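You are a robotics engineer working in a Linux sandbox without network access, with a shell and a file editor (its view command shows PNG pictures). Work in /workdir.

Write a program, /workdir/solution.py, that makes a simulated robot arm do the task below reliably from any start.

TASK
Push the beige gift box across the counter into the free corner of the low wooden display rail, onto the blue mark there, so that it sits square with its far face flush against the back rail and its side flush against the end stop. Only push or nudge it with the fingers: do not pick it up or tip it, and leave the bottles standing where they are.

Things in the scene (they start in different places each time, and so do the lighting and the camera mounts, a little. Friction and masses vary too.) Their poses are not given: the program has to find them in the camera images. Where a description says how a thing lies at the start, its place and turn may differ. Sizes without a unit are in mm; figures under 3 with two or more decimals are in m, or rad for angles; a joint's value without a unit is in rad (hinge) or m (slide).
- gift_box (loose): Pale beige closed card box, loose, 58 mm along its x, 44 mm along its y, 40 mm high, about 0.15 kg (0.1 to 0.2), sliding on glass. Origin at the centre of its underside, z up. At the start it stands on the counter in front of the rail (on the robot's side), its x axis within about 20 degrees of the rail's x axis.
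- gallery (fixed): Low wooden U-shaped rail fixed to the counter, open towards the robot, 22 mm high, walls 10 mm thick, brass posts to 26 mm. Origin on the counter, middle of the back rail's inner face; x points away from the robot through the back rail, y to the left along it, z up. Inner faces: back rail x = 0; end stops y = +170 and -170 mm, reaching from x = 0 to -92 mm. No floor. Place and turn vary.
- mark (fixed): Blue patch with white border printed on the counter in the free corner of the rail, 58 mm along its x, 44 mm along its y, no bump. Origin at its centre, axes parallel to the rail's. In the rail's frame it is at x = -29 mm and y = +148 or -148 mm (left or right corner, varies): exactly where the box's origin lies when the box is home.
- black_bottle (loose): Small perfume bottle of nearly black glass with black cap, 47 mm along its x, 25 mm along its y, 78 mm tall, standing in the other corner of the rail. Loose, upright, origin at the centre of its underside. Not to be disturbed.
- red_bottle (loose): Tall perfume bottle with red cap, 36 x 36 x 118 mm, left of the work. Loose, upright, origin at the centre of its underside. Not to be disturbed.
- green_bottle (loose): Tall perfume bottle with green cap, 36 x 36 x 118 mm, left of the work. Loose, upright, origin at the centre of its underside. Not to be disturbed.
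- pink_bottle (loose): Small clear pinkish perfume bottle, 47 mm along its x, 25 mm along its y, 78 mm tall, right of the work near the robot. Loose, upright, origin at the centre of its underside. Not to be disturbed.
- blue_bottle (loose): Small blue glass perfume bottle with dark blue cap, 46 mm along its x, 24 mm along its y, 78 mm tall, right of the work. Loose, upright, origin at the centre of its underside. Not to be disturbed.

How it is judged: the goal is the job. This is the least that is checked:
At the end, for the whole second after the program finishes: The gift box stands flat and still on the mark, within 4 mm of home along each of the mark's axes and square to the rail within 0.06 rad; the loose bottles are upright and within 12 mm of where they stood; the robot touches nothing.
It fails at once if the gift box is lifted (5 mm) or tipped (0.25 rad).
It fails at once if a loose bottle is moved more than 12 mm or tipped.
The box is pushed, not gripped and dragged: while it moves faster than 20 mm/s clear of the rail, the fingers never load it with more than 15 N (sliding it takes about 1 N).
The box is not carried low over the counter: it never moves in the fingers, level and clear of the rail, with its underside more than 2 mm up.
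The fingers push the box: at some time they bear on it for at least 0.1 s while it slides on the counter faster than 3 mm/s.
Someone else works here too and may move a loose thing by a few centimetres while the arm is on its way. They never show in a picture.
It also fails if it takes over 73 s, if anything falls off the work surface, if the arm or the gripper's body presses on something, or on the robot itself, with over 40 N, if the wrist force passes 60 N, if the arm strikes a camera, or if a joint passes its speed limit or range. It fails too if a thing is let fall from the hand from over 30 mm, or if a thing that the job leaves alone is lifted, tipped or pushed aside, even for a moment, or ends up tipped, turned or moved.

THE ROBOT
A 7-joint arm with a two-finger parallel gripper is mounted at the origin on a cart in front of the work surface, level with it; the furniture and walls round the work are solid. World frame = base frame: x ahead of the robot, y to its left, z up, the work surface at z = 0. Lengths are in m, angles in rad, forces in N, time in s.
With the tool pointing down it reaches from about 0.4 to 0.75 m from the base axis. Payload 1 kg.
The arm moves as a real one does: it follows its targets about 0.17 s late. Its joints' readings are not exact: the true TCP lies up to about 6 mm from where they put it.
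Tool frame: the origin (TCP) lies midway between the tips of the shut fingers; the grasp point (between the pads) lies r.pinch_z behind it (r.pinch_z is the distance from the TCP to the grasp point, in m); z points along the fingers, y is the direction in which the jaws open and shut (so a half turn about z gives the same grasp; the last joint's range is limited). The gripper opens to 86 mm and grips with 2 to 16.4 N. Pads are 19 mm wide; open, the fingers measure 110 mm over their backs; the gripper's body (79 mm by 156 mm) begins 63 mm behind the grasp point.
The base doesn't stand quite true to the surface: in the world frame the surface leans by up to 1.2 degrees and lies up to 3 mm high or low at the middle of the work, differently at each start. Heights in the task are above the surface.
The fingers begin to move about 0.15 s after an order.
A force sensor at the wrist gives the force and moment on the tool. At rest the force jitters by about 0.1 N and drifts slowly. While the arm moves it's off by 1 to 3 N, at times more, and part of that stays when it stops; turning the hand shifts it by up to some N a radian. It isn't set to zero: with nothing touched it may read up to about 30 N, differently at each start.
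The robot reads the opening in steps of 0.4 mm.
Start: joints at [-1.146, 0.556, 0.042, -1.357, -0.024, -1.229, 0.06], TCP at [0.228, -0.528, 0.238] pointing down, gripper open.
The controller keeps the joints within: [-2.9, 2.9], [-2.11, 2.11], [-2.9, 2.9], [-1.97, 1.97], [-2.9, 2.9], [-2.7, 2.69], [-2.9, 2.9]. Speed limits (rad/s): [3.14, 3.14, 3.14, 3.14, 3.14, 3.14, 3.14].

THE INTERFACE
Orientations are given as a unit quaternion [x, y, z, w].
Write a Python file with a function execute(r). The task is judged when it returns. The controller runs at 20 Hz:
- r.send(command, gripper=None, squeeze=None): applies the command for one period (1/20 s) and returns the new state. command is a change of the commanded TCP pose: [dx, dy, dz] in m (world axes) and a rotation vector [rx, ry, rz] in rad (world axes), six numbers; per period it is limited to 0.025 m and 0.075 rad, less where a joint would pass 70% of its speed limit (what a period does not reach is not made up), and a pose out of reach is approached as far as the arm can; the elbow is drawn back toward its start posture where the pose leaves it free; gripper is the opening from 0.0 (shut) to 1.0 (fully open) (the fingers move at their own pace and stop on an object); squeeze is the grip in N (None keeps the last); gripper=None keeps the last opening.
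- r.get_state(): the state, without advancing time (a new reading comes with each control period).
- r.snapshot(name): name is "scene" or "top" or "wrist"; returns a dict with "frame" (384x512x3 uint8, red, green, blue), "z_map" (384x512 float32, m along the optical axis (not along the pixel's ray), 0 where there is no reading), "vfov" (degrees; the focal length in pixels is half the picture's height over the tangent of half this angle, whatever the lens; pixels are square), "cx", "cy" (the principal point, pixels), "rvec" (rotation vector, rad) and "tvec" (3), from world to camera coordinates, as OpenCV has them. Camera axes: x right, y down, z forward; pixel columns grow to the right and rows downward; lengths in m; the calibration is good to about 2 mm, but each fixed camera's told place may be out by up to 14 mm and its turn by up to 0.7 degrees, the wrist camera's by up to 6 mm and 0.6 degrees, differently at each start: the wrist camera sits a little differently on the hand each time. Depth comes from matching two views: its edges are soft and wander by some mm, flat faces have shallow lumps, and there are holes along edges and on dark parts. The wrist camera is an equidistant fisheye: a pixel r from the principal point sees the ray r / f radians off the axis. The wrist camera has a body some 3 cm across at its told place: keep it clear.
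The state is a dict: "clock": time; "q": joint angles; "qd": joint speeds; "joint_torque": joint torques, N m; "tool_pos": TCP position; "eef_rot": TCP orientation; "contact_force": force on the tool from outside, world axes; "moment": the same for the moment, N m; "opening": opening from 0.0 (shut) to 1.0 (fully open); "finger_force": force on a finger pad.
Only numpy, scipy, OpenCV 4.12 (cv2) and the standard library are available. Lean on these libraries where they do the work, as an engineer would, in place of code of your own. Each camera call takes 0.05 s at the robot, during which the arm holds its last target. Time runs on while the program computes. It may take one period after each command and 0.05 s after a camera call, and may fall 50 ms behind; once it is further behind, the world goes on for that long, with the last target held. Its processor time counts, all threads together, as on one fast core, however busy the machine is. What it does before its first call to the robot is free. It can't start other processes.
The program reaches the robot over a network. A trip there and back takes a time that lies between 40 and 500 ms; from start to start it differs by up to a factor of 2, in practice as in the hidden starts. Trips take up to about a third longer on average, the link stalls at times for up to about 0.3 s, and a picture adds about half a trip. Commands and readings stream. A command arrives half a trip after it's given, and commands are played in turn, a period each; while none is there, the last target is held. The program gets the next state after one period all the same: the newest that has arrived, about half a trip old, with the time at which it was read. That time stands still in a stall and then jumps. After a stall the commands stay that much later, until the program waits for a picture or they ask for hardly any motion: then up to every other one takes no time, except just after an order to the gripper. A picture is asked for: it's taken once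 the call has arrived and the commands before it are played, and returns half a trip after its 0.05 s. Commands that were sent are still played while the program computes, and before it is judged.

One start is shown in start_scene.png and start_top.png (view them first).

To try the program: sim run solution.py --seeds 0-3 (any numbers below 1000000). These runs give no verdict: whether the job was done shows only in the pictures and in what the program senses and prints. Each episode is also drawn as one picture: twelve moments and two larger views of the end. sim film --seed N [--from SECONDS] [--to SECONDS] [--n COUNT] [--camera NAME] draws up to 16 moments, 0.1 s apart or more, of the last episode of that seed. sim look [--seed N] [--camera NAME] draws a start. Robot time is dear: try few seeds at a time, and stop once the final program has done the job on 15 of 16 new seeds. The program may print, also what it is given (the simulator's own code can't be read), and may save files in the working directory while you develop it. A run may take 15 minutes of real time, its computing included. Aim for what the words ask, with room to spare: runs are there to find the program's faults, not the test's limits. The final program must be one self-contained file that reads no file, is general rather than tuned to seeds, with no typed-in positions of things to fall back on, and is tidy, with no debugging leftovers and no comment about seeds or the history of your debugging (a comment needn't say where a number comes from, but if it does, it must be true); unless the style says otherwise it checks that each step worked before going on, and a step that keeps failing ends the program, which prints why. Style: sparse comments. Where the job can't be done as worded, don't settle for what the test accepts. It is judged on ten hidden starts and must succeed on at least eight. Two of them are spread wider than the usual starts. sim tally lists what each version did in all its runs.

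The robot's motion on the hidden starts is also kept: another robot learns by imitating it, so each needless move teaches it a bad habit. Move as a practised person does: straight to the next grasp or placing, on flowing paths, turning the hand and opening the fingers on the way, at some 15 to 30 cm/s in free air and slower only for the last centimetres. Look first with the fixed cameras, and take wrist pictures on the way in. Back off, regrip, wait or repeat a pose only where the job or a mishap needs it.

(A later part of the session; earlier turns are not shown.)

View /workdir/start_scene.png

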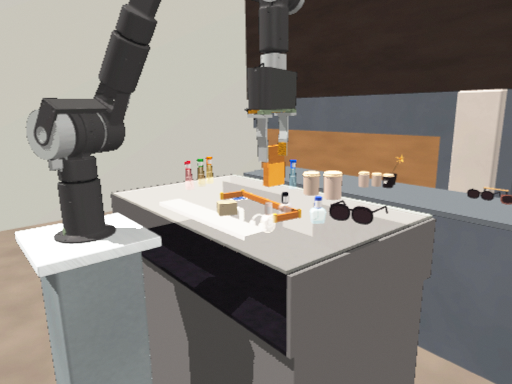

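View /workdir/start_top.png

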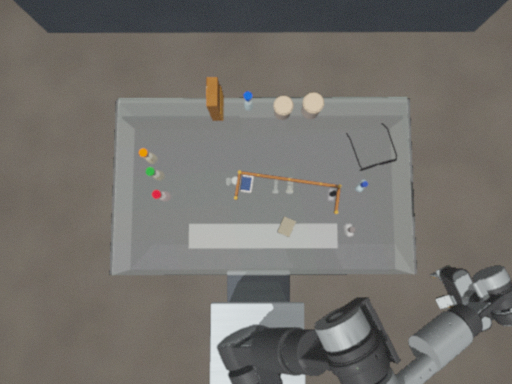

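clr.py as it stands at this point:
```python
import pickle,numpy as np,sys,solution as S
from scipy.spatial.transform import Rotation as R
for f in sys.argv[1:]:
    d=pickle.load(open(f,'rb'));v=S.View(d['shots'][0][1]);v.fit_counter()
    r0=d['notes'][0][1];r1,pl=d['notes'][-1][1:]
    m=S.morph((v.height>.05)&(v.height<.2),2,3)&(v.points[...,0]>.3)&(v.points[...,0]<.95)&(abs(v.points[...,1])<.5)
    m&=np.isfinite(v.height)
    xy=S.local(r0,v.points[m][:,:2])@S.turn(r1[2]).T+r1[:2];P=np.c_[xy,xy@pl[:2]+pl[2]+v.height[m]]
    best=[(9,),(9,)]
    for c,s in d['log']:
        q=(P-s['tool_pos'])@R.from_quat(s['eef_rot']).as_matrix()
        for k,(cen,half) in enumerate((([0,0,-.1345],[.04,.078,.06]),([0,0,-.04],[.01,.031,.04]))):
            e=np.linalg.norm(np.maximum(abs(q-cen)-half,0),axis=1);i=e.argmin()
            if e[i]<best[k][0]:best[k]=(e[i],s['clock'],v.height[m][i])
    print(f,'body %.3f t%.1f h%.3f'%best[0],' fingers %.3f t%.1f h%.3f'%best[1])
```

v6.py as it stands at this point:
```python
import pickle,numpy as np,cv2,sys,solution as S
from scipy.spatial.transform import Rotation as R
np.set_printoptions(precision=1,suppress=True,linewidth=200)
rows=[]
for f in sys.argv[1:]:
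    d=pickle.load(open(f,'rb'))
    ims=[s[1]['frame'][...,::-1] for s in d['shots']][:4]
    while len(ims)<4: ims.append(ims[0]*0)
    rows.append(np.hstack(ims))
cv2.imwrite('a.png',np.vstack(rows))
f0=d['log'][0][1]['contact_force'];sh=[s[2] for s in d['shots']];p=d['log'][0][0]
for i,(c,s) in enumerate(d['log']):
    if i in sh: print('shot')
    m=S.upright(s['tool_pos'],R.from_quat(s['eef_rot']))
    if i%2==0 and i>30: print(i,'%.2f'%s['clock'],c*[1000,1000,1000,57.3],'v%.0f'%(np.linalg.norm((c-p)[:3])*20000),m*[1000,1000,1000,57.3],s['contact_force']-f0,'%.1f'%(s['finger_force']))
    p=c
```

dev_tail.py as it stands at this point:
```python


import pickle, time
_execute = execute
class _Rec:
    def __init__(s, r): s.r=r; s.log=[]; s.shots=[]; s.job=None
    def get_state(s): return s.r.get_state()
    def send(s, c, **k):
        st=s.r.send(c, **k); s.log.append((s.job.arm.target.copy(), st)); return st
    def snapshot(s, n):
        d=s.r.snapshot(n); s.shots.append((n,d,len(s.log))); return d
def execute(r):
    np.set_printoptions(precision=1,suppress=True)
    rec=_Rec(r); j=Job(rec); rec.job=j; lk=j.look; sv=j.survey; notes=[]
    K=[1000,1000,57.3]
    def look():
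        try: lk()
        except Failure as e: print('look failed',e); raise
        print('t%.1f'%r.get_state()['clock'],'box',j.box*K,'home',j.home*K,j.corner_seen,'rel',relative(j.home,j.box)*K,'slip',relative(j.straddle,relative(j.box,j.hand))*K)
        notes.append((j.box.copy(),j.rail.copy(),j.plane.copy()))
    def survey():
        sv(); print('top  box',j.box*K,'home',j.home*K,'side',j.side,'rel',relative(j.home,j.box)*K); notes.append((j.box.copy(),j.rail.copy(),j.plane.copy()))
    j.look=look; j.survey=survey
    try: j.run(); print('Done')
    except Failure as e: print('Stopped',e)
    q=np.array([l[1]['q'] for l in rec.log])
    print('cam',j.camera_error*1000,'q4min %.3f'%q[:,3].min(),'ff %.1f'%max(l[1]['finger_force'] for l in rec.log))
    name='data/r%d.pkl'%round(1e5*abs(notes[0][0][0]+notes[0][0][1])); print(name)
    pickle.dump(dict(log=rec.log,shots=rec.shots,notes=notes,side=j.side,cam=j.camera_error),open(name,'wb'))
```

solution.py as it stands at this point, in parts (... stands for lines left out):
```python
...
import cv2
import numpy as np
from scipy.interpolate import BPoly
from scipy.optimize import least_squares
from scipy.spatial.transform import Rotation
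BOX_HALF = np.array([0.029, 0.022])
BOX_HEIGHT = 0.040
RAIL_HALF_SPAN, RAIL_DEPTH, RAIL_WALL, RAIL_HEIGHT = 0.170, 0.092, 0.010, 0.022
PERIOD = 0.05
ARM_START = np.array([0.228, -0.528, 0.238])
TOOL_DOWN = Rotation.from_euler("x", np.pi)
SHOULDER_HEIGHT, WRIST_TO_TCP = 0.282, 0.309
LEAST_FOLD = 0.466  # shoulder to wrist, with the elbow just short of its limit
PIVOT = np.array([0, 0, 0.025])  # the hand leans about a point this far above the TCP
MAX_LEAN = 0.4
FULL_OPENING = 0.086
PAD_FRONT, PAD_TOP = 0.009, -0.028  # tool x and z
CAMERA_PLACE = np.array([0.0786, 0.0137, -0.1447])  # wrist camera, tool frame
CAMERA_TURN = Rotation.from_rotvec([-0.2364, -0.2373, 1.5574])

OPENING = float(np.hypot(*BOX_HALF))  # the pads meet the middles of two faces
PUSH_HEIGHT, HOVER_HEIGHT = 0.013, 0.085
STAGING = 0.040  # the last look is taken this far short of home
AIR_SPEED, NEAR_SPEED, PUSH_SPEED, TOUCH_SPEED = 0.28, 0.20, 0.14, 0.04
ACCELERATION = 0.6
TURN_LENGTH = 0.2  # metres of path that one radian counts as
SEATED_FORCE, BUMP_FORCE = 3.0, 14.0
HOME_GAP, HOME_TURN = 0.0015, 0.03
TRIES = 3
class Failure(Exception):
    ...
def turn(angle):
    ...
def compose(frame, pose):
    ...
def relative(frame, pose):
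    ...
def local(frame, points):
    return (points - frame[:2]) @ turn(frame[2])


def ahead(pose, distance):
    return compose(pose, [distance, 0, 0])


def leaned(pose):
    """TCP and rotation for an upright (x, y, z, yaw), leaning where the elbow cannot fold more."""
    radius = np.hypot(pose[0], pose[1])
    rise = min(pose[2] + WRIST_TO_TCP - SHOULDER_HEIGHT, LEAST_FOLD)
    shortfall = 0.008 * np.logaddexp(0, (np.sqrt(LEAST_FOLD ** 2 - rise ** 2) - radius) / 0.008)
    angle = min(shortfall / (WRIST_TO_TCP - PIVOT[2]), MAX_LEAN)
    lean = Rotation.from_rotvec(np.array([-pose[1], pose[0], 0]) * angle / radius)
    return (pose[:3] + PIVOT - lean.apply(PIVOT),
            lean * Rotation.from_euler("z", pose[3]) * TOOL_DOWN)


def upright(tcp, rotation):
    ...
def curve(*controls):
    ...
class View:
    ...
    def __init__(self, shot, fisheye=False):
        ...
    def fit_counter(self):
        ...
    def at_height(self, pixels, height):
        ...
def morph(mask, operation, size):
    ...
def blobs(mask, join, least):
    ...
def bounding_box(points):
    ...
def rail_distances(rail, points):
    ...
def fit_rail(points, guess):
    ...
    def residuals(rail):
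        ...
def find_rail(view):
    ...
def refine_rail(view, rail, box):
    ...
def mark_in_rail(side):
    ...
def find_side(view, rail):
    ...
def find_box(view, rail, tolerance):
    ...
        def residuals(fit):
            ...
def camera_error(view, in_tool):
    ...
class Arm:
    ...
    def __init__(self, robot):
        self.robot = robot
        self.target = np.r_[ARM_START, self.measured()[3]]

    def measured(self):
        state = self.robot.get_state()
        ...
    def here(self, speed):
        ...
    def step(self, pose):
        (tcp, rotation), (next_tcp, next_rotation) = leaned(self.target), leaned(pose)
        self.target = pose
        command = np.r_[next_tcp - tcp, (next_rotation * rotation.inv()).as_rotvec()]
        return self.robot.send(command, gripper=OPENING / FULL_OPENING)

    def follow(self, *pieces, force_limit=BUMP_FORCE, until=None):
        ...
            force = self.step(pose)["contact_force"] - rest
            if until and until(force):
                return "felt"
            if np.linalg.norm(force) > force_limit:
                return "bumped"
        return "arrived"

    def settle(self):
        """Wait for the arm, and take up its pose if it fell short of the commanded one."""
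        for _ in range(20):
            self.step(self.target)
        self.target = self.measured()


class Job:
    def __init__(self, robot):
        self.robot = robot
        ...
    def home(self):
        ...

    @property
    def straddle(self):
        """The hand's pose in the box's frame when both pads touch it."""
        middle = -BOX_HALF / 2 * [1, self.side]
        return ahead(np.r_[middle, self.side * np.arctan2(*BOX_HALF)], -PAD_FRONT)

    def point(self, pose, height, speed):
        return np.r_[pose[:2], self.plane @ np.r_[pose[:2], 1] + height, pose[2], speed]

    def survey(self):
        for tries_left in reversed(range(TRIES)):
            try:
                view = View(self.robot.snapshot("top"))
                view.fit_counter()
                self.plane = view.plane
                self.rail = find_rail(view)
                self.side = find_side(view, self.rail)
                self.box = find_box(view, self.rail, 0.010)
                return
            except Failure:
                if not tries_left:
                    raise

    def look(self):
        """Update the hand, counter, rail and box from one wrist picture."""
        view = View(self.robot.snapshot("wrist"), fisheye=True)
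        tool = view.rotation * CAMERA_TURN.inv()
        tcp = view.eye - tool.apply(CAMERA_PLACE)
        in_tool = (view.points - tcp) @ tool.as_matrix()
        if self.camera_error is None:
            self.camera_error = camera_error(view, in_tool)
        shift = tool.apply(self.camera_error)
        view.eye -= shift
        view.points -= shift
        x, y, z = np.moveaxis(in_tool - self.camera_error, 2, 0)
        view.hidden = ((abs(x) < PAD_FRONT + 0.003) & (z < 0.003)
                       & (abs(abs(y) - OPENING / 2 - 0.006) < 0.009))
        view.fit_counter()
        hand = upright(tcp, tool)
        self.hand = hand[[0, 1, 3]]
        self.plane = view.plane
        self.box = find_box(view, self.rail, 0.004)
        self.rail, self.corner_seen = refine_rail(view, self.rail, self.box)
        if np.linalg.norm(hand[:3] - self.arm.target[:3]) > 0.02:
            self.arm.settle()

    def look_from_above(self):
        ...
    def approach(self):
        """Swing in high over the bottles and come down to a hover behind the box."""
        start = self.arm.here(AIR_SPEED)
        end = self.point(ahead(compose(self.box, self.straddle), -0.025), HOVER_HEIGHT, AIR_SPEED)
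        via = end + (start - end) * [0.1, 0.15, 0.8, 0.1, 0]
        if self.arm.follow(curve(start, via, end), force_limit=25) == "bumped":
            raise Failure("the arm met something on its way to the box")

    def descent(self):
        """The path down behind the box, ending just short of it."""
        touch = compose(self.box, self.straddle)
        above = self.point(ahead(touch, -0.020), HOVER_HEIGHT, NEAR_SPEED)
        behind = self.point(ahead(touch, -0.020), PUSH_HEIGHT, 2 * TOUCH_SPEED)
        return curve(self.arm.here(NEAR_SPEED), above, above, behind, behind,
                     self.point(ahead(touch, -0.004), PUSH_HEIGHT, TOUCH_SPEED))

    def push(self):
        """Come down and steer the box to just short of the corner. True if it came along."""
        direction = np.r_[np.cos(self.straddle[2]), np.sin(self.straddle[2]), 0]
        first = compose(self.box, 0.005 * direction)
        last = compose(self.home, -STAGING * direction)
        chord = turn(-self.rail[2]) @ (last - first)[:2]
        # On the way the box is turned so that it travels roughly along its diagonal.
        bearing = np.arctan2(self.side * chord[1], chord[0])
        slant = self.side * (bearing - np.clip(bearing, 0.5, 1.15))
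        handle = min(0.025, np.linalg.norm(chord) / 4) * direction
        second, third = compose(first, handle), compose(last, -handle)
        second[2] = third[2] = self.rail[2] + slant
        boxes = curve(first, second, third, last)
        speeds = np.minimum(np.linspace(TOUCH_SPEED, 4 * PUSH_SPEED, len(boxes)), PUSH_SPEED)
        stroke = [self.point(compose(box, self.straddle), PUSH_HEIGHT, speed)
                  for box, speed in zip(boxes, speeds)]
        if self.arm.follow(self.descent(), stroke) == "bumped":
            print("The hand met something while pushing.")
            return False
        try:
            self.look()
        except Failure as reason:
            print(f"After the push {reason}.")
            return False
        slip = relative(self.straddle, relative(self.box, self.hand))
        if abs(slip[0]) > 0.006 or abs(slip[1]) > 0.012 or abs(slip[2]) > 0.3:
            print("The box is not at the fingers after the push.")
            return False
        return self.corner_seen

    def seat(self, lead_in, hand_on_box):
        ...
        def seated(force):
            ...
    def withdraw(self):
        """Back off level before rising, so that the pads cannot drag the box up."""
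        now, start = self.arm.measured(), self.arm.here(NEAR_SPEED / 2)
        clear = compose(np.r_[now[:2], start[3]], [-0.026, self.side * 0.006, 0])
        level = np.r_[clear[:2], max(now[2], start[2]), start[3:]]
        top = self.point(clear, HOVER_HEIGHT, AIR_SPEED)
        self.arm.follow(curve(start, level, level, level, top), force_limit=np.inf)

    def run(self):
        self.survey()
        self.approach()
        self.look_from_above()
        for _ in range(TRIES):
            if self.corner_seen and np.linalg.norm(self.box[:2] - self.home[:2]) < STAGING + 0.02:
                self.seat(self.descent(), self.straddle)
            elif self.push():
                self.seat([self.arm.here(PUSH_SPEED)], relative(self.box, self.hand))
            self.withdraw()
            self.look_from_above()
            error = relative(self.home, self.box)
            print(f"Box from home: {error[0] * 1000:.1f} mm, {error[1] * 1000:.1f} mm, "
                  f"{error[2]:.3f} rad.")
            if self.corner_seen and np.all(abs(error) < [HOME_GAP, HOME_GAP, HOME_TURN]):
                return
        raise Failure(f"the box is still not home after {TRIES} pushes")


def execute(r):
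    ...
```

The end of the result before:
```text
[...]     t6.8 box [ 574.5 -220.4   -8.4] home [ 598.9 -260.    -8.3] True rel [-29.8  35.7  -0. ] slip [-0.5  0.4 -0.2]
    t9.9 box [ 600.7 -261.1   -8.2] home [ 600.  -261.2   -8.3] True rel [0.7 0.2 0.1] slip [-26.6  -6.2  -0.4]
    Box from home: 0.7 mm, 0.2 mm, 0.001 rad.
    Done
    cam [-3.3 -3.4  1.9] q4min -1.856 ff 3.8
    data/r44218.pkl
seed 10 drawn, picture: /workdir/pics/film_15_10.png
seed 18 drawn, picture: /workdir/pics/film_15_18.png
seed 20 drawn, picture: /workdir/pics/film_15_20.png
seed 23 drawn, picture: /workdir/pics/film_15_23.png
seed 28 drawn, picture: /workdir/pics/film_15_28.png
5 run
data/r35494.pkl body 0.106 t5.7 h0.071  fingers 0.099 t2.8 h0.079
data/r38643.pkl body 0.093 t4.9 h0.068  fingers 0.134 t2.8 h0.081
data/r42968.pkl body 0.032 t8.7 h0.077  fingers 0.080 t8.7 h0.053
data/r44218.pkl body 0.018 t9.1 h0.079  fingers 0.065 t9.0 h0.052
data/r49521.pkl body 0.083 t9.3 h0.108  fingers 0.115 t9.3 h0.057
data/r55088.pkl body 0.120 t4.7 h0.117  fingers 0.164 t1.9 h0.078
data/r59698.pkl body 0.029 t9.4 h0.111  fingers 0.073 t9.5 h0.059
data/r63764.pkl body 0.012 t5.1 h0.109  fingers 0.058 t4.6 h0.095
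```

```bash
cd /workdir; sed -i 's/if i%2==0 and i>30/if i>30/' v6.py; python3 v6.py data/r63764.pkl data/r55088.pkl data/r35494.pkl | sed -n '105,200p'
```

View /workdir/a.png

```text
132 7.76 [609.3  53.5  13.1  46.6] v22 [602.4  46.   13.   47.8] [-0.6 -2.  -0.5] 0.2
133 7.79 [610.   54.2  13.1  46.6] v19 [603.4  47.1  13.1  47.6] [-0.7 -1.3 -0.1] 0.2
134 7.86 [610.6  54.8  13.1  46.6] v16 [604.9  49.1  13.2  47.3] [-0.7 -1.2 -0.7] 0.2
135 7.90 [611.1  55.3  13.1  46.6] v15 [605.8  50.1  13.3  47.1] [-0.8 -1.6 -0.4] 0.2
136 7.94 [611.6  55.8  13.1  46.6] v15 [606.6  51.   13.3  46.9] [-0.9 -1.8 -0.6] 0.2
137 8.01 [612.1  56.4  13.1  46.6] v15 [607.7  52.   13.4  46.7] [-0.9 -1.6 -0.3] 0.2
138 8.05 [612.6  56.8  13.1  46.6] v12 [608.4  52.5  13.5  46.6] [-0.7 -1.4 -0.6] 0.2
139 8.10 [612.8  57.1  13.1  46.6] v8 [609.1  53.1  13.5  46.5] [-0.9 -1.7 -0.3] 0.2
140 8.14 [613.   57.2  13.1  46.6] v5 [609.6  53.5  13.6  46.4] [-0.4 -1.5 -0.1] 0.2
141 8.22 [613.2  57.4  13.1  46.6] v5 [610.4  53.9  13.6  46.3] [-0.7 -1.3 -0.6] 0.2
142 8.25 [613.3  57.6  13.1  46.6] v5 [610.8  53.9  13.7  46.3] [-0.9 -1.7 -0.5] 0.2
143 8.31 [613.5  57.8  13.1  46.6] v5 [611.5  53.9  13.8  46.3] [-1.3 -1.7 -0.5] 0.2
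144 8.37 [613.7  57.9  13.1  46.6] v5 [612.1  54.   14.   46.3] [-0.8 -1.9 -0.4] 0.2
145 8.38 [613.9  58.1  13.1  46.6] v5 [612.2  54.   14.   46.3] [-1.  -1.9 -0.3] 0.2
146 8.43 [614.   58.3  13.1  46.6] v5 [612.3  54.4  13.9  46.3] [-1.3 -2.4 -0.2] 0.3
147 8.52 [614.2  58.5  13.1  46.6] v5 [612.4  55.4  13.8  46.4] [-1.7 -2.5  0.1] 0.6
148 8.57 [614.4  58.6  13.1  46.6] v5 [612.5  55.9  13.7  46.4] [-2.2 -2.7  0.5] 0.8
149 8.61 [614.6  58.8  13.1  46.6] v5 [612.5  56.2  13.7  46.5] [-2.4 -2.8  0.8] 0.9
150 8.66 [614.7  59.   13.1  46.6] v5 [612.5  56.3  13.7  46.5] [-2.7 -2.9  1.3] 1.1
151 8.72 [614.9  59.2  13.1  46.6] v5 [612.6  56.5  13.7  46.5] [-3.3 -3.1  1.8] 1.4
152 8.77 [615.1  59.3  13.1  46.6] v5 [612.6  56.7  13.7  46.5] [-3.8 -3.7  2.1] 1.6
153 8.82 [614.2  58.7  13.1  46.6] v21 [612.6  56.9  13.6  46.5] [-4.1 -4.   2.6] 1.9
154 8.87 [612.7  57.7  13.1  46.6] v38 [612.7  56.9  13.6  46.5] [-4.6 -4.3  3.2] 2.1
155 8.91 [609.7  55.5  13.2  46.6] v74 [612.7  56.9  13.6  46.5] [-5.2 -4.3  3.7] 2.4
156 8.95 [605.7  52.8  13.3  46.6] v96 [612.7  56.9  13.6  46.5] [-5.6 -5.   3.8] 2.6
157 9.02 [601.7  49.9  13.5  46.6] v99 [612.7  56.9  13.6  46.6] [-5.8 -5.2  4.2] 2.7
158 9.05 [597.6  47.1  13.9  46.6] v99 [612.7  56.9  13.6  46.6] [-5.6 -5.2  4. ] 2.7
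159 9.12 [593.7  44.3  15.3  46.6] v100 [612.7  56.9  13.6  46.6] [-5.6 -5.3  4.3] 2.7
160 9.15 [591.5  42.7  19.8  46.6] v106 [612.7  56.9  13.6  46.6] [-5.8 -5.1  4.9] 2.8
161 9.20 [590.8  42.3  25.8  46.6] v121 [612.7  57.1  13.   46.5] [-3.9 -4.3  6.3] 3.0
162 9.25 [590.5  42.1  32.7  46.6] v137 [612.5  57.1  12.1  46.6] [-0.7 -4.5  3.4] 2.0
163 9.31 [590.4  42.   40.5  46.6] v156 [610.8  56.7  11.7  46.9] [ 1.9 -2.   0.4] 0.4
164 9.36 [590.4  42.   49.3  46.6] v176 [603.9  56.2  11.2  47. ] [-0.4 -1.5 -0.1] 0.0
165 9.41 [590.4  42.   58.6  46.6] v187 [597.8  55.1  11.7  47. ] [-1.3 -0.8 -0.2] 0.0
166 9.47 [590.4  42.   66.7  46.6] v161 [594.4  52.3  15.7  47. ] [-1.2 -1.5 -0.6] 0.0
167 9.51 [590.4  42.   73.3  46.6] v131 [594.1  49.6  20.6  46.9] [-0.7 -2.  -0.8] 0.0
168 9.55 [590.4  42.   78.4  46.6] v103 [594.   47.1  26.4  46.8] [ 0.5 -2.6  0.1] 0.0
169 9.61 [590.4  42.   81.8  46.6] v69 [592.9  45.   35.   46.7] [-0.5 -2.2 -0. ] 0.0
170 9.67 [590.4  42.   83.5  46.6] v32 [591.9  44.2  44.1  46.7] [-0.7 -1.7  0.2] 0.0
171 9.71 [590.4  42.   85.1  46.6] v32 [590.6  44.   50.7  46.7] [-1.1 -2.   0.3] 0.0
shot
172 10.05 [590.8  41.8  85.1  46.9] v9 [589.9  42.   83.3  46.5] [-0.3 -1.4 -0.1] 0.0
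173 10.12 [591.5  41.5  85.1  47.4] v16 [589.8  41.8  84.2  46.5] [-0.4 -2.  -0.5] 0.0
174 10.17 [593.   41.   85.   48.3] v30 [589.7  41.8  84.4  46.5] [-0.8 -1.6 -0.5] 0.0
175 10.21 [594.9  40.3  83.9  49.7] v46 [589.7  41.8  84.5  46.5] [-0.4 -1.6 -0.6] 0.0
176 10.28 [596.9  39.6  79.8  51. ] v93 [589.9  41.8  84.8  46.5] [-0.4 -1.5 -0.4] 0.0
177 10.32 [598.1  39.2  72.2  51.9] v153 [590.1  41.6  85.   46.6] [-0.5 -1.6 -0.4] 0.0
178 10.38 [598.8  39.   63.9  52.3] v168 [590.6  40.6  85.3  46.9] [-0.6 -1.9  0.2] 0.0
179 10.43 [599.2  39.   56.1  52.5] v156 [591.3  39.5  85.8  47.3] [-1.1 -1.9 -0.2] 0.0
180 10.47 [599.5  39.1  48.9  52.6] v144 [593.   38.7  86.3  48.1] [-0.8 -2.3 -0.1] 0.0
181 10.52 [599.8  39.3  42.3  52.7] v132 [594.6  38.7  86.7  48.9] [-0.3 -2.4 -0.1] 0.0
182 10.58 [600.1  39.6  36.3  52.8] v121 [597.8  38.7  84.9  50.2] [-0.  -2.3  2.1] 0.0
183 10.63 [600.5  40.1  30.8  52.8] v110 [599.5  38.8  79.2  50.9] [-0.9 -1.2  0.5] 0.0
184 10.68 [601.   40.6  25.9  52.8] v100 [599.7  38.7  71.5  51.4] [-1.  -1.1 -0.5] 0.0
185 10.69 [601.6  41.5  21.5  52.8] v90 [599.8  38.7  70.2  51.5] [-0.7 -1.6 -0.7] 0.0
186 10.78 [602.5  42.6  17.8  52.8] v80 [602.8  39.1  56.9  52.2] [ 0.5 -1.1 -0.1] 0.0
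187 10.82 [603.8  44.4  15.1  52.8] v70 [602.5  39.3  50.9  52.3] [-0.4 -1.5  0. ] 0.0
188 10.88 [605.4  46.5  13.7  52.8] v60 [601.6  39.7  42.7  52.5] [-0.6 -1.9  0. ] 0.0
189 10.93 [607.   48.5  13.3  52.8] v52 [601.5  39.8  36.7  52.6] [-0.6 -1.2 -0.4] 0.0
190 10.98 [608.4  50.4  13.2  52.8] v46 [601.8  39.7  31.4  52.6] [-0.4 -1.8 -0.7] 0.0
191 11.02 [609.6  51.6  13.2  52.8] v35 [602.1  39.6  28.2  52.6] [-0.  -1.8 -0.6] 0.0
192 11.07 [610.9  52.3  13.2  52.8] v28 [602.2  39.5  22.9  52.6] [-0.7 -2.  -0.7] 0.0
193 11.12 [611.9  52.9  13.2  52.8] v24 [601.6  39.8  19.4  52.6] [-0.6 -2.2 -0.3] 0.0
194 11.18 [612.8  53.5  13.2  52.7] v21 [600.8  41.8  15.   52.6] [-1.2 -2.  -0.4] 0.0
195 11.23 [613.5  54.   13.2  52.7] v18 [602.7  44.7  13.6  52.7] [-1.1 -1.5 -0.5] 0.0
196 11.27 [614.   54.5  13.2  52.7] v16 [604.6  46.8  13.5  52.7] [-1.  -1.5 -0.3] 0.0
197 11.32 [614.6  55.1  13.2  52.7] v15 [607.5  49.4  13.7  52.8] [-0.7 -2.1  0.4] 0.0
198 11.36 [615.1  55.6  13.2  52.7] v15 [609.4  50.9  13.8  52.8] [-0.5 -1.4  0.2] 0.0
199 11.41 [615.6  56.1  13.2  52.7] v15 [610.5  51.8  13.9  52.8] [-0.3 -2.2  0. ] 0.0
200 11.47 [616.   56.5  13.2  52.7] v10 [611.7  52.5  13.7  52.7] [-0.3 -2.3 -0.1] 0.0
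201 11.52 [616.2  56.7  13.2  52.7] v5 [612.3  52.9  13.7  52.7] [-0.5 -2.2  0.1] 0.2
202 11.58 [616.4  56.8  13.2  52.7] v5 [612.8  53.4  13.6  52.7] [-1.  -2.4  0.2] 0.3
203 11.63 [616.5  57.   13.2  52.7] v5 [613.6  54.   13.5  52.7] [-0.7 -2.1 -0.3] 0.2
204 11.68 [616.7  57.2  13.2  52.7] v5 [614.2  54.6  13.5  52.7] [-0.8 -1.9 -0.2] 0.2
205 11.73 [616.9  57.4  13.2  52.7] v5 [614.5  54.9  13.6  52.7] [-1.3 -3.1  0.2] 0.7
206 11.78 [617.1  57.6  13.2  52.7] v5 [614.5  54.8  13.5  52.7] [-1.9 -2.8  0.5] 0.8
207 11.82 [617.2  57.7  13.2  52.7] v5 [614.6  54.9  13.5  52.7] [-2.4 -2.8  0.8] 1.0
208 11.87 [617.4  57.9  13.2  52.7] v5 [614.6  54.9  13.5  52.7] [-2.8 -3.4  1. ] 1.3
209 11.93 [617.6  58.1  13.2  52.7] v5 [614.7  54.9  13.5  52.7] [-3.6 -3.7  1.3] 1.6
210 11.97 [616.8  57.4  13.2  52.7] v21 [614.7  54.9  13.5  52.6] [-3.9 -4.   1.7] 1.8
211 12.01 [615.3  56.1  13.2  52.7] v38 [614.7  54.9  13.5  52.7] [-4.3 -4.5  1.7] 2.0
212 12.07 [612.5  53.7  13.3  52.7] v75 [614.7  54.9  13.5  52.7] [-5.1 -5.4  2.6] 2.4
213 12.10 [608.8  50.5  13.3  52.7] v98 [614.7  55.   13.5  52.7] [-5.4 -5.4  2.7] 2.5
214 12.16 [605.   47.2  13.4  52.7] v100 [614.8  55.   13.5  52.7] [-5.4 -5.8  2.7] 2.6
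215 12.22 [601.2  44.   13.7  52.7] v100 [614.8  55.   13.4  52.7] [-5.5 -5.8  2.6] 2.6
216 12.27 [597.5  40.8  15.   52.7] v101 [614.8  54.9  13.5  52.7] [-5.6 -5.8  2.8] 2.7
217 12.30 [595.2  38.8  19.3  52.7] v105 [614.8  54.9  13.5  52.7] [-5.7 -6.   2.9] 2.7
218 12.38 [594.5  38.2  25.3  52.7] v122 [614.7  55.   13.   52.7] [-4.5 -5.2  6.8] 3.2
219 12.43 [594.3  38.   32.2  52.7] v138 [614.6  55.   12.6  52.9] [-1.6 -5.2  5.2] 2.6
220 12.47 [594.2  37.9  40.   52.7] v156 [614.2  54.8  12.4  53.1] [ 2.  -3.5  0.5] 1.0
221 12.51 [594.2  37.9  48.9  52.7] v177 [611.9  54.6  12.1  53.2] [ 1.3 -2.7 -0.9] 0.6
222 12.58 [594.1  37.9  58.4  52.7] v190 [600.9  52.6  11.9  53.2] [-2.  -1.7 -1.4] 0.0
223 12.59 [594.1  37.9  66.6  52.7] v164 [600.1  52.2  12.2  53.2] [-1.8 -1.2 -1.4] 0.0
224 12.67 [594.1  37.9  73.2  52.7] v134 [597.3  47.   18.5  53.1] [-0.9 -2.  -1.5] 0.0
225 12.72 [594.1  37.9  78.5  52.7] v105 [597.5  43.3  25.6  52.9] [-0.5 -2.9 -2.1] 0.0
226 12.78 [594.1  37.9  82.   52.7] v70 [596.7  40.9  34.4  52.8] [-0.1 -1.8 -0.8] 0.0
```

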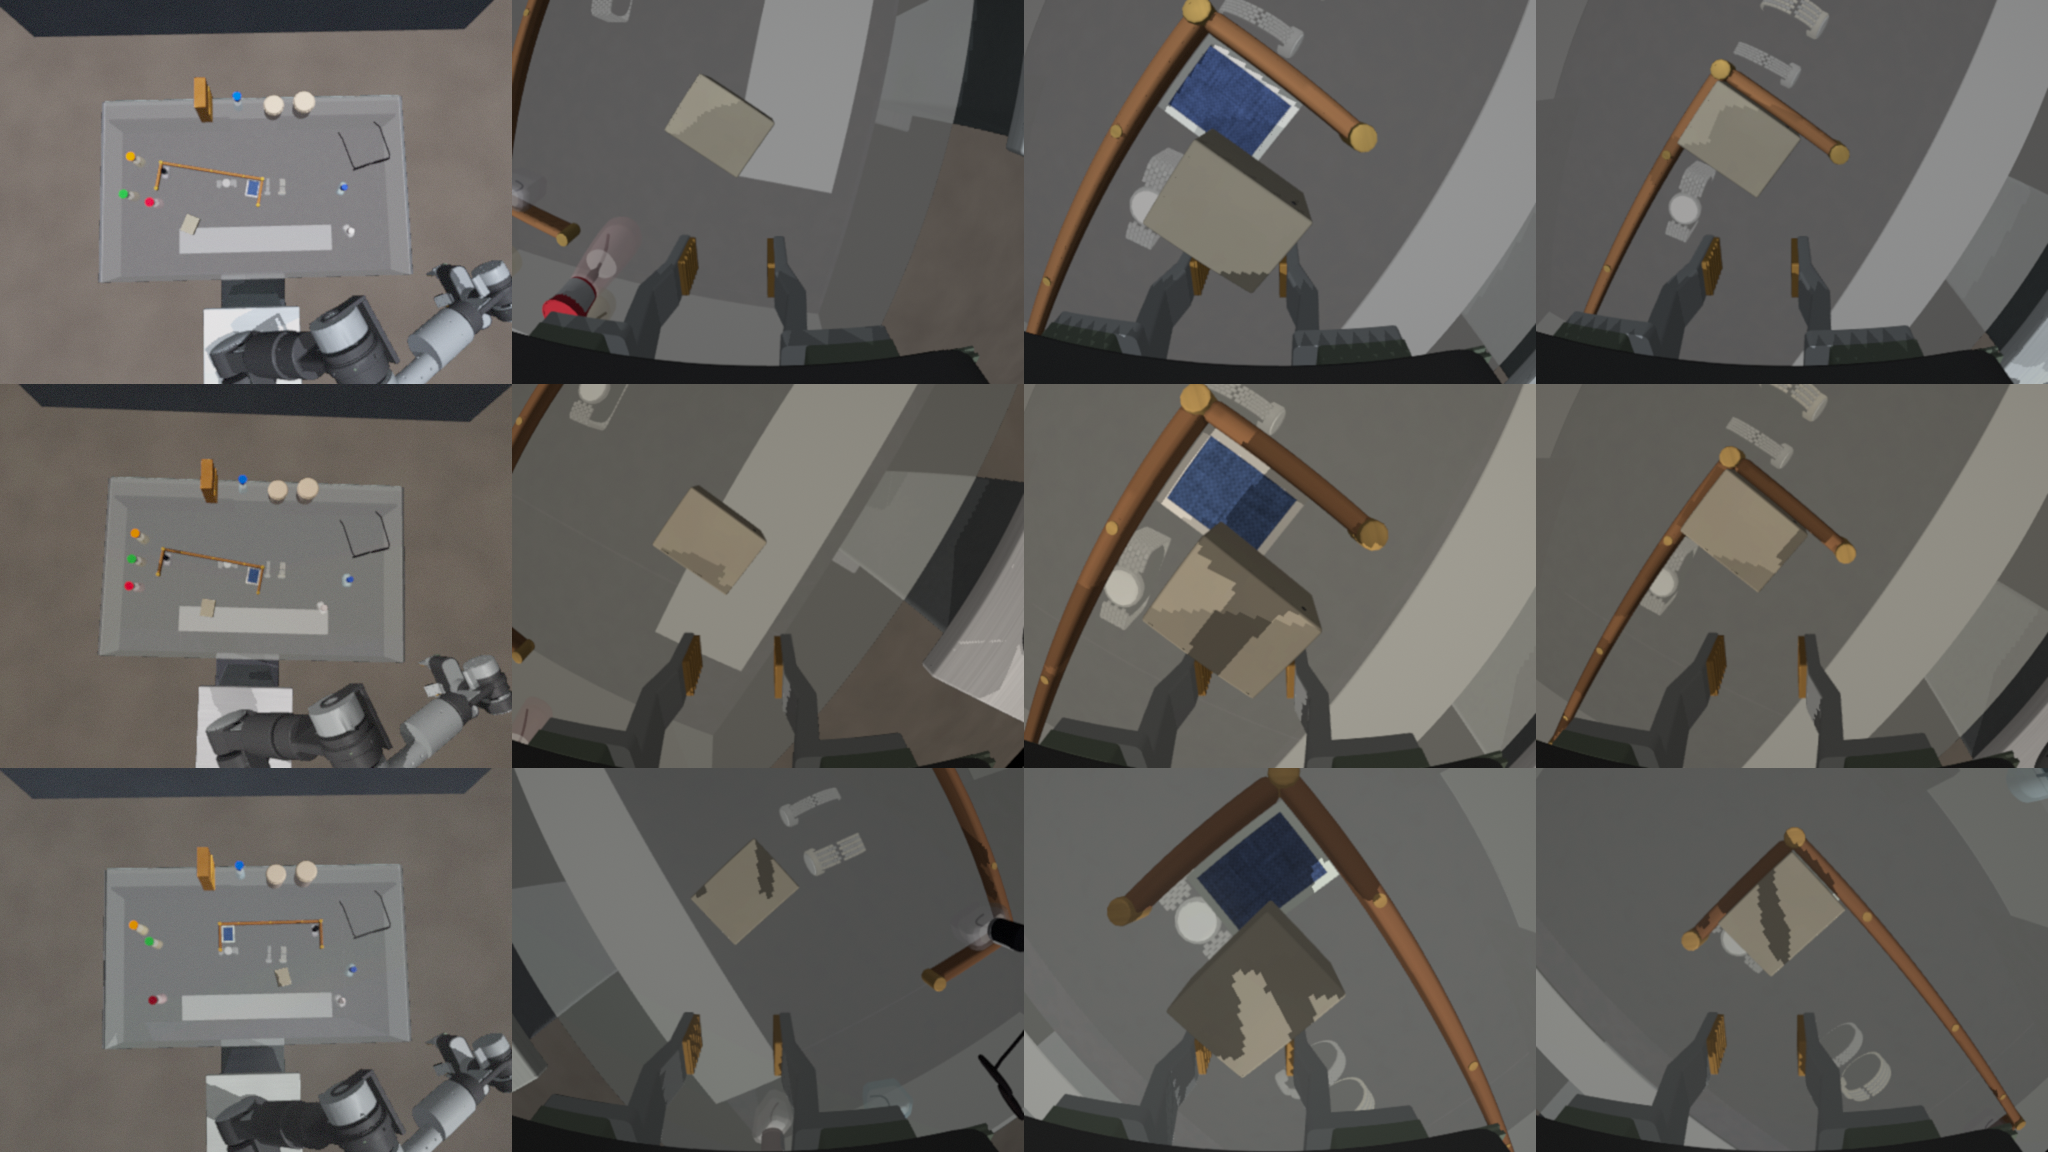

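```bash
cd /workdir; for s in $(seq 34 133); do sim look --seed $s --camera top >/dev/null; done; ls pics | grep -c look
cat > stat.py.txt <<'E'
import pickle,numpy as np,cv2,solution as S
from scipy.spatial.transform import Rotation as R
T=[pickle.load(open(f'data/g{k}.pkl','rb'))['top'] for k in range(6)]
sh=dict(T[0]);sh['rvec']=np.mean([t['rvec'] for t in T],0);sh['tvec']=np.mean([t['tvec'] for t in T],0)
rows=[]
for i in range(1,125):
    sh['frame']=cv2.imread(f'pics/look_{i}.png')[...,::-1].copy();v=S.View(sh);v.plane=np.zeros(3);v.height=np.zeros((384,512))+.005
    roi=np.zeros((384,512),bool);roi[130:270,110:420]=1;v.orange&=roi
    try: rail=S.find_rail(v);side=S.find_side(v,rail)
    except S.Failure as e: print(i+9,e);continue
    val=sh['frame'].max(2);bg=np.median(v.saturation[roi])
    m=S.morph((v.saturation>bg+15)&(v.saturation<80)&(v.hue>10)&(v.hue<35)&roi,2,7)
    c=[v.at_height(b,.04) for b in S.blobs(m,3,80)];c=[p for p in c if abs(S.local(rail,p.mean(0))-[-.17,0]).max()<.12]
    if not c: print(i+9,'nobox');continue
    box,_=S.bounding_box(c[0]);box[2]=(box[2]+np.pi/2)%np.pi-np.pi/2
    if abs(box[2]-rail[2])>.6: box[2]=rail[2]
    m=S.morph((v.saturation>130)&roi&((v.hue>165)|(v.hue<28)|((v.hue>45)&(v.hue<85))),2,5)
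    caps=np.array([v.at_height(b,.118).mean(0) for b in S.blobs(m,1,25)]);caps=caps[(caps[:,1]>.15)&(np.minimum(*S.rail_distances(rail,caps))>.02)]
    j=S.Job.__new__(S.Job);j.rail=rail;j.side=side;best=(9,0)
    for u in np.linspace(-.1,1,23):
        h=S.compose(box+(j.home-box)*u,j.straddle);h=np.r_[h[:2],.013,h[2]];tcp,rot=S.leaned(h)
        P=np.array([[*c,z] for c in caps for z in(.09,.105,.118)]);q=(P-tcp)@rot.as_matrix()
        e=np.linalg.norm(np.maximum(abs(q-[0,0,-.1345])-[.04,.078,.06],0),axis=1).min()-.013
        best=min(best,(e,u))
    rows.append([i+9,side,best[0]*1000,best[1],*(rail*[1000,1000,57.3]),*(S.relative(rail,box)*[1000,1000,57.3]),np.hypot(*box[:2])*1000])
np.set_printoptions(precision=1,suppress=True,linewidth=200);rows=np.array(rows)
print(len(rows));print(rows[rows[:,2].argsort()][:14]);print(rows.min(0),rows.max(0),sep='\n');print(rows[rows[:,-1].argsort()][:5])
E
python3 - < stat.py.txt
```

```text
124
26 nobox
32 nobox
33 nobox
42 nobox
49 nobox
61 nobox
70 nobox
76 nobox
78 nobox
85 nobox
89 nobox
94 nobox
95 nobox
96 nobox
97 nobox
115 nobox
121 nobox
127 nobox
106
[[  93.     1.     9.4    1.   673.9   55.    -2.3 -152.6   27.6    1.   530. ]
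 [  98.     1.    15.3    1.   578.3  136.3   -4.5 -168.2   -7.4    3.8  433.9]
 [  19.     1.    18.3    0.8  568.2  127.1  -10.3 -156.3   15.5    9.7  450.6]
 [  11.     1.    26.2    0.8  620.6   93.1  -12.5 -176.1  -28.8   11.7  454.3]
 [  58.     1.    26.7    0.9  597.4  171.3   -8.4 -167.   -22.1    7.9  462.7]
 [  54.     1.    26.9    1.   657.2  121.     0.3 -178.8   21.2   -1.   498.8]
 [  90.     1.    28.     1.   648.2  123.3   -4.4 -157.8   14.2    3.7  514.2]
 [ 112.     1.    28.9    0.9  596.   123.   -11.5 -149.    38.2   10.3  495.5]
 [  18.     1.    29.6    1.   579.8   66.6  -10.4 -140.6   35.2    9.6  465.5]
 [  39.     1.    29.8    1.   667.1   55.2   -4.8 -167.7  -24.     0.   500.1]
 [  45.     1.    35.2    0.9  564.4  128.6    6.6 -161.4   35.8   10.5  425.7]
 [  65.     1.    35.5    1.   653.2   58.3   -7.1 -163.   -11.1    6.1  494.7]
 [  28.    -1.    37.3   -0.1  609.9  149.3  -10.6 -184.8   36.1    9.3  486.8]
 [ 110.     1.    43.8    1.   686.5   90.4   -2.7 -157.1   -2.5    1.8  538. ]]
[  10.    -1.     9.4   -0.1  557.8 -155.4  -13.  -189.7  -40.3  -11.8  406.7]
[ 133.     1.   346.2    1.   718.9  171.3   10.5 -136.1   39.3   21.5  574.6]
[[ 124.     1.    43.9    1.   576.8   62.2    5.1 -174.3   17.3   -6.2  406.7]
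 [ 114.     1.   301.4    1.   557.8 -155.4    2.8 -180.4  -14.4   -4.1  418.4]
 [  59.     1.   134.6    1.   576.9    4.3   -3.2 -160.7   21.9    2.   419.1]
 [  37.    -1.   293.9   -0.1  593.5  -99.     2.4 -179.7   15.    -3.9  423.3]
 [  45.     1.    35.2    0.9  564.4  128.6    6.6 -161.4   35.8   10.5  425.7]]
```

```bash
cd /workdir; grep -c "RELEASE\|dodge" solution.py; python3 - <<'E'
s=open('solution.py').read()
def rep(a,b):
    global s
    assert s.count(a)==1,a
    s=s.replace(a,b)
rep('''PAD_FRONT, PAD_TOP''','''BODY_CENTRE, BODY_HALF = np.array([0, 0, -0.1345]), np.array([0.040, 0.078, 0.060])  # tool frame
PAD_FRONT, PAD_TOP''')
rep('''PUSH_HEIGHT, HOVER''','''RELEASE_OPENING = OPENING + 0.018
PUSH_HEIGHT, HOVER''')
rep('''def leaned(pose):
    """TCP and rotation for an upright (x, y, z, yaw), leaning where the elbow cannot fold more."""
''','''def leaned(pose, dodge):
    """TCP and rotation for an upright (x, y, z, yaw).

    The hand leans outward where the elbow cannot fold any more, and to the right by the dodge.
    """
''')
rep('''np.array([-pose[1], pose[0], 0]) * angle / radius)''','''np.array([[dodge, -angle], [angle, dodge], [0, 0]])
                                @ pose[:2] / radius)''')
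rep('''        self.target = np.r_[ARM_START, self.measured()[3]]
''','''        self.target = np.r_[ARM_START, self.measured()[3]]
        self.opening = OPENING
        self.dodge = self.wanted_dodge = 0.0
''')
rep('''        (tcp, rotation), (next_tcp, next_rotation) = leaned(self.target), leaned(pose)
        self.target = pose
''','''        tcp, rotation = leaned(self.target, self.dodge)
        self.target = pose
        self.dodge += np.clip(self.wanted_dodge - self.dodge, -0.006, 0.006)
        next_tcp, next_rotation = leaned(self.target, self.dodge)
''')
rep("gripper=OPENING / FULL_OPENING","gripper=self.opening / FULL_OPENING")
rep('''    def settle(self):
        """Wait for the arm, and take up its pose if it fell short of the commanded one."""
        for _ in range(20):
            self.step(self.target)
''','''    def hold(self, seconds):
        for _ in range(round(seconds / PERIOD)):
            self.step(self.target)

    def settle(self):
        """Wait for the arm, and take up its pose if it fell short of the commanded one."""
        self.hold(1.0)
''')
rep('''    def point(self, pose, height, speed):''','''    def contact(self):
        """The straddle, allowing for how far the tips of leaning fingers reach ahead."""
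        hand = self.point(compose(self.box, self.straddle), PUSH_HEIGHT, 0)
        tips = leaned(hand[:4], self.arm.dodge)[1].apply(PIVOT)[:2] @ turn(self.box[2])
        inward = np.array([1, self.side])
        return self.straddle - np.r_[inward * np.maximum(inward * tips, 0), 0]

    def point(self, pose, height, speed):''')
rep('''                self.box = find_box(view, self.rail, 0.010)
                return
''','''                self.box = find_box(view, self.rail, 0.010)
                return self.choose_dodge(view)
''')
rep('''    def look(self):''','''    def choose_dodge(self, view):
        """The least sideways lean that leaves the gripper's body room beside the bottles."""
        standing = morph((view.height > 0.05) & (view.height < 0.14), cv2.MORPH_OPEN, 2)
        standing &= view.height > 0.05
        points = view.points[standing]
        margins = np.where(view.height[standing] > 0.09, 0.035, 0.008)
        hands = [self.point(compose(box, self.straddle), PUSH_HEIGHT, 0)[:4]
                 for box in np.linspace(self.box, self.home, 8)]
        rooms = {}
        for dodge in (0.0, 0.1, 0.2):
            gaps = []
            for hand in hands:
                tcp, rotation = leaned(hand, dodge)
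                outside = abs((points - tcp) @ rotation.as_matrix() - BODY_CENTRE) - BODY_HALF
                gaps.append(np.linalg.norm(np.maximum(outside, 0), axis=1) - margins)
            rooms[dodge] = np.min(gaps, initial=0)
        self.arm.wanted_dodge = max(rooms, key=rooms.get)

    def look(self):''')
rep('''    def descent(self):
        """The path down behind the box, ending just short of it."""
        touch = compose(self.box, self.straddle)
''','''    def descent(self, contact):
        """The path down behind the box, ending just short of it."""
        touch = compose(self.box, contact)
''')
rep('''        stroke = [self.point(compose(box, self.straddle), PUSH_HEIGHT, speed)
''','''        contact = self.contact()
        stroke = [self.point(compose(box, contact), PUSH_HEIGHT, speed)
''')
rep("self.arm.follow(self.descent(), stroke)","self.arm.follow(self.descent(contact), stroke)")
rep("slip = relative(self.straddle, relative","slip = relative(self.contact(), relative")
rep('''        """Back off level before rising, so that the pads cannot drag the box up."""
''','''        """Unload the pads by opening them, so that they cannot drag the box, then leave."""
        self.arm.opening = RELEASE_OPENING
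        self.arm.hold(0.15)
''')
rep("clear = compose(np.r_[now[:2], start[3]], [-0.026, self.side * 0.006, 0])","clear = ahead(np.r_[now[:2], start[3]], -0.022)")
rep('''        for _ in range(TRIES):
            if self.corner_seen''','''        for _ in range(TRIES):
            self.arm.opening = OPENING
            if self.corner_seen''')
rep("                self.seat(self.descent(), self.straddle)\n","                contact = self.contact()\n                self.seat(self.descent(contact), contact)\n")
open('solution.py','w').write(s)
E
sed -i "s/print('top  box',/print('dodge',j.arm.wanted_dodge,'top  box',/; s/relative(j.straddle,rel/relative(j.contact(),rel/" dev_tail.py
rm data/r*.pkl; cat solution.py dev_tail.py > dev.py; sim run dev.py --seeds 20,28,93,98,124; python3 clr.py data/r*.pkl
```

```text
0
seed 20: ran (11.44 s)
  peaks (forces smoothed over 0.04 s; joint_speed as a share of its limit): {'wrist_N': 7.71, 'joint_speed': 0.2}
  printed:
    dodge 0.0 top  box [ 473.7 -118.8    8.4] home [626.4  64.6   0.7] side 1 rel [-154.9 -181.5    7.7]
    t3.4 box [ 476.5 -112.5   12.2] home [632.5  73.5  -0.2] True rel [-155.3 -186.6   12.4] slip [-34.1   1.1  -4.8]
    t7.0 box [604.   36.1   5.8] home [633.   71.3   0.1] True rel [-29.  -35.1   5.7] slip [ 0.   2.5 -6.3]
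    t10.0 box [633.5  72.6  -0.4] home [634.2  72.1  -0. ] True rel [-0.7  0.5 -0.4] slip [-20.7   4.2  -5.8]
    Box from home: -0.7 mm, 0.5 mm, -0.007 rad.
    Done
    cam [ 0.6  0.6 -3.8] q4min -1.926 ff 2.9
    data/r35494.pkl
seed 28: ran (12.3 s)
  peaks (forces smoothed over 0.04 s; joint_speed as a share of its limit): {'wrist_N': 7.2, 'joint_speed': 0.28}
  printed:
    dodge 0.2 top  box [428.3 209.4 -26.5] home [548.2   0.9 -10.1] side -1 rel [-154.7  184.3  -16.4]
    t4.1 box [435.3 193.6 -24.5] home [545.  -18.3 -10.1] False rel [-145.3  189.3  -14.4] slip [-32.9  -5.7  -2.1]
    t7.6 box [521.4  23.8 -10.5] home [552.4 -18.  -11.1] True rel [-38.4  35.    0.6] slip [-0.2  0.9  0.2]
    t10.9 box [554.  -19.2 -11.3] home [554.2 -20.  -11.1] True rel [-0.4  0.7 -0.2] slip [-21.9  -0.8   0.3]
    Box from home: -0.4 mm, 0.7 mm, -0.003 rad.
    Done
    cam [ 2.7 -2.3  1.4] q4min -1.932 ff 2.7
    data/r63764.pkl
seed 93: ran (11.7 s)
  peaks (forces smoothed over 0.04 s; joint_speed as a share of its limit): {'wrist_N': 9.7, 'joint_speed': 0.15}
  printed:
    dodge 0.2 top  box [548.5  89.1 -12.9] home [675.2 204.1  -1.6] side 1 rel [-123.5 -118.4  -11.3]
    t3.9 box [540.4  95.2 -12.5] home [668.9 213.1  -2. ] True rel [-124.2 -122.4  -10.5] slip [-24.1  -8.   -1.2]
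    t6.9 box [639.2 176.5  -1.2] home [669.7 209.8  -2. ] True rel [-29.4 -34.4   0.7] slip [ 0.6  0.8 -0.9]
    t10.3 box [670.6 211.2  -2.2] home [671.  211.4  -2.4] True rel [-0.5 -0.3  0.2] slip [-20.7   0.6  -0.5]
    Box from home: -0.5 mm, -0.3 mm, 0.003 rad.
    Done
    cam [2.9 2.5 2.4] q4min -1.891 ff 3.6
    data/r63764.pkl
seed 98: ran (11.19 s)
  peaks (forces smoothed over 0.04 s; joint_speed as a share of its limit): {'wrist_N': 7.4, 'joint_speed': 0.21}; upsets: ['red_bottle was moved 30 mm at 5.0 s']
  printed:
    dodge 0.2 top  box [422.9 148.6   4.4] home [576.  290.9  -4.3] side 1 rel [-142.  -153.4    8.7]
    t3.9 box [430.2 149.3   1.5] home [586.3 291.5  -6.9] True rel [-138.  -159.9    8.4] slip [-33.5   3.    1.7]
    t6.9 box [552.7 253.7  -4.5] home [583.7 289.1  -4.9] True rel [-27.8 -37.9   0.4] slip [ 0.6  1.6 -2.8]
    t9.8 box [584.8 290.7  -4.9] home [585.  290.9  -5. ] True rel [-0.2 -0.3  0.1] slip [-21.    3.1  -2.8]
    Box from home: -0.2 mm, -0.3 mm, 0.002 rad.
    Done
    cam [ 0.3 -2.  -3.7] q4min -1.949 ff 3.1
    data/r57151.pkl
seed 124: ran (11.81 s)
  peaks (forces smoothed over 0.04 s; joint_speed as a share of its limit): {'wrist_N': 7.69, 'joint_speed': 0.2}
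  printed:
    dodge 0.0 top  box [445.6  73.7   7.9] home [579.  217.5   5.3] side 1 rel [-146.1 -130.9    2.6]
    t4.0 box [425.7  73.2  12.1] home [557.4 220.5   5.4] True rel [-145.  -134.2    6.7] slip [-19.1 -14.6  -5. ]
    t7.1 box [531.8 176.6   5.1] home [559.  216.4   5.5] True rel [-30.9 -37.   -0.5] slip [-0.4 -0.2 -0.1]
    t10.4 box [560.6 217.6   5.5] home [560.7 217.8   5.4] True rel [-0.1 -0.2  0.1] slip [-21.7   0.3   0. ]
    Box from home: -0.1 mm, -0.2 mm, 0.002 rad.
    Done
    cam [-3.4  0.7 -0.1] q4min -1.951 ff 2.6
    data/r51922.pkl
seed 20 drawn, picture: /workdir/pics/film_20_20.png
seed 28 drawn, picture: /workdir/pics/film_20_28.png
seed 93 drawn, picture: /workdir/pics/film_20_93.png
seed 98 drawn, picture: /workdir/pics/film_20_98.png
seed 124 drawn, picture: /workdir/pics/film_20_124.png
5 run
data/r35494.pkl body 0.106 t5.7 h0.071  fingers 0.099 t2.8 h0.079
data/r51922.pkl body 0.043 t9.4 h0.113  fingers 0.096 t9.4 h0.052
data/r57151.pkl body 0.019 t9.0 h0.100  fingers 0.063 t8.9 h0.057
data/r63764.pkl body 0.010 t5.0 h0.118  fingers 0.058 t4.6 h0.118
```

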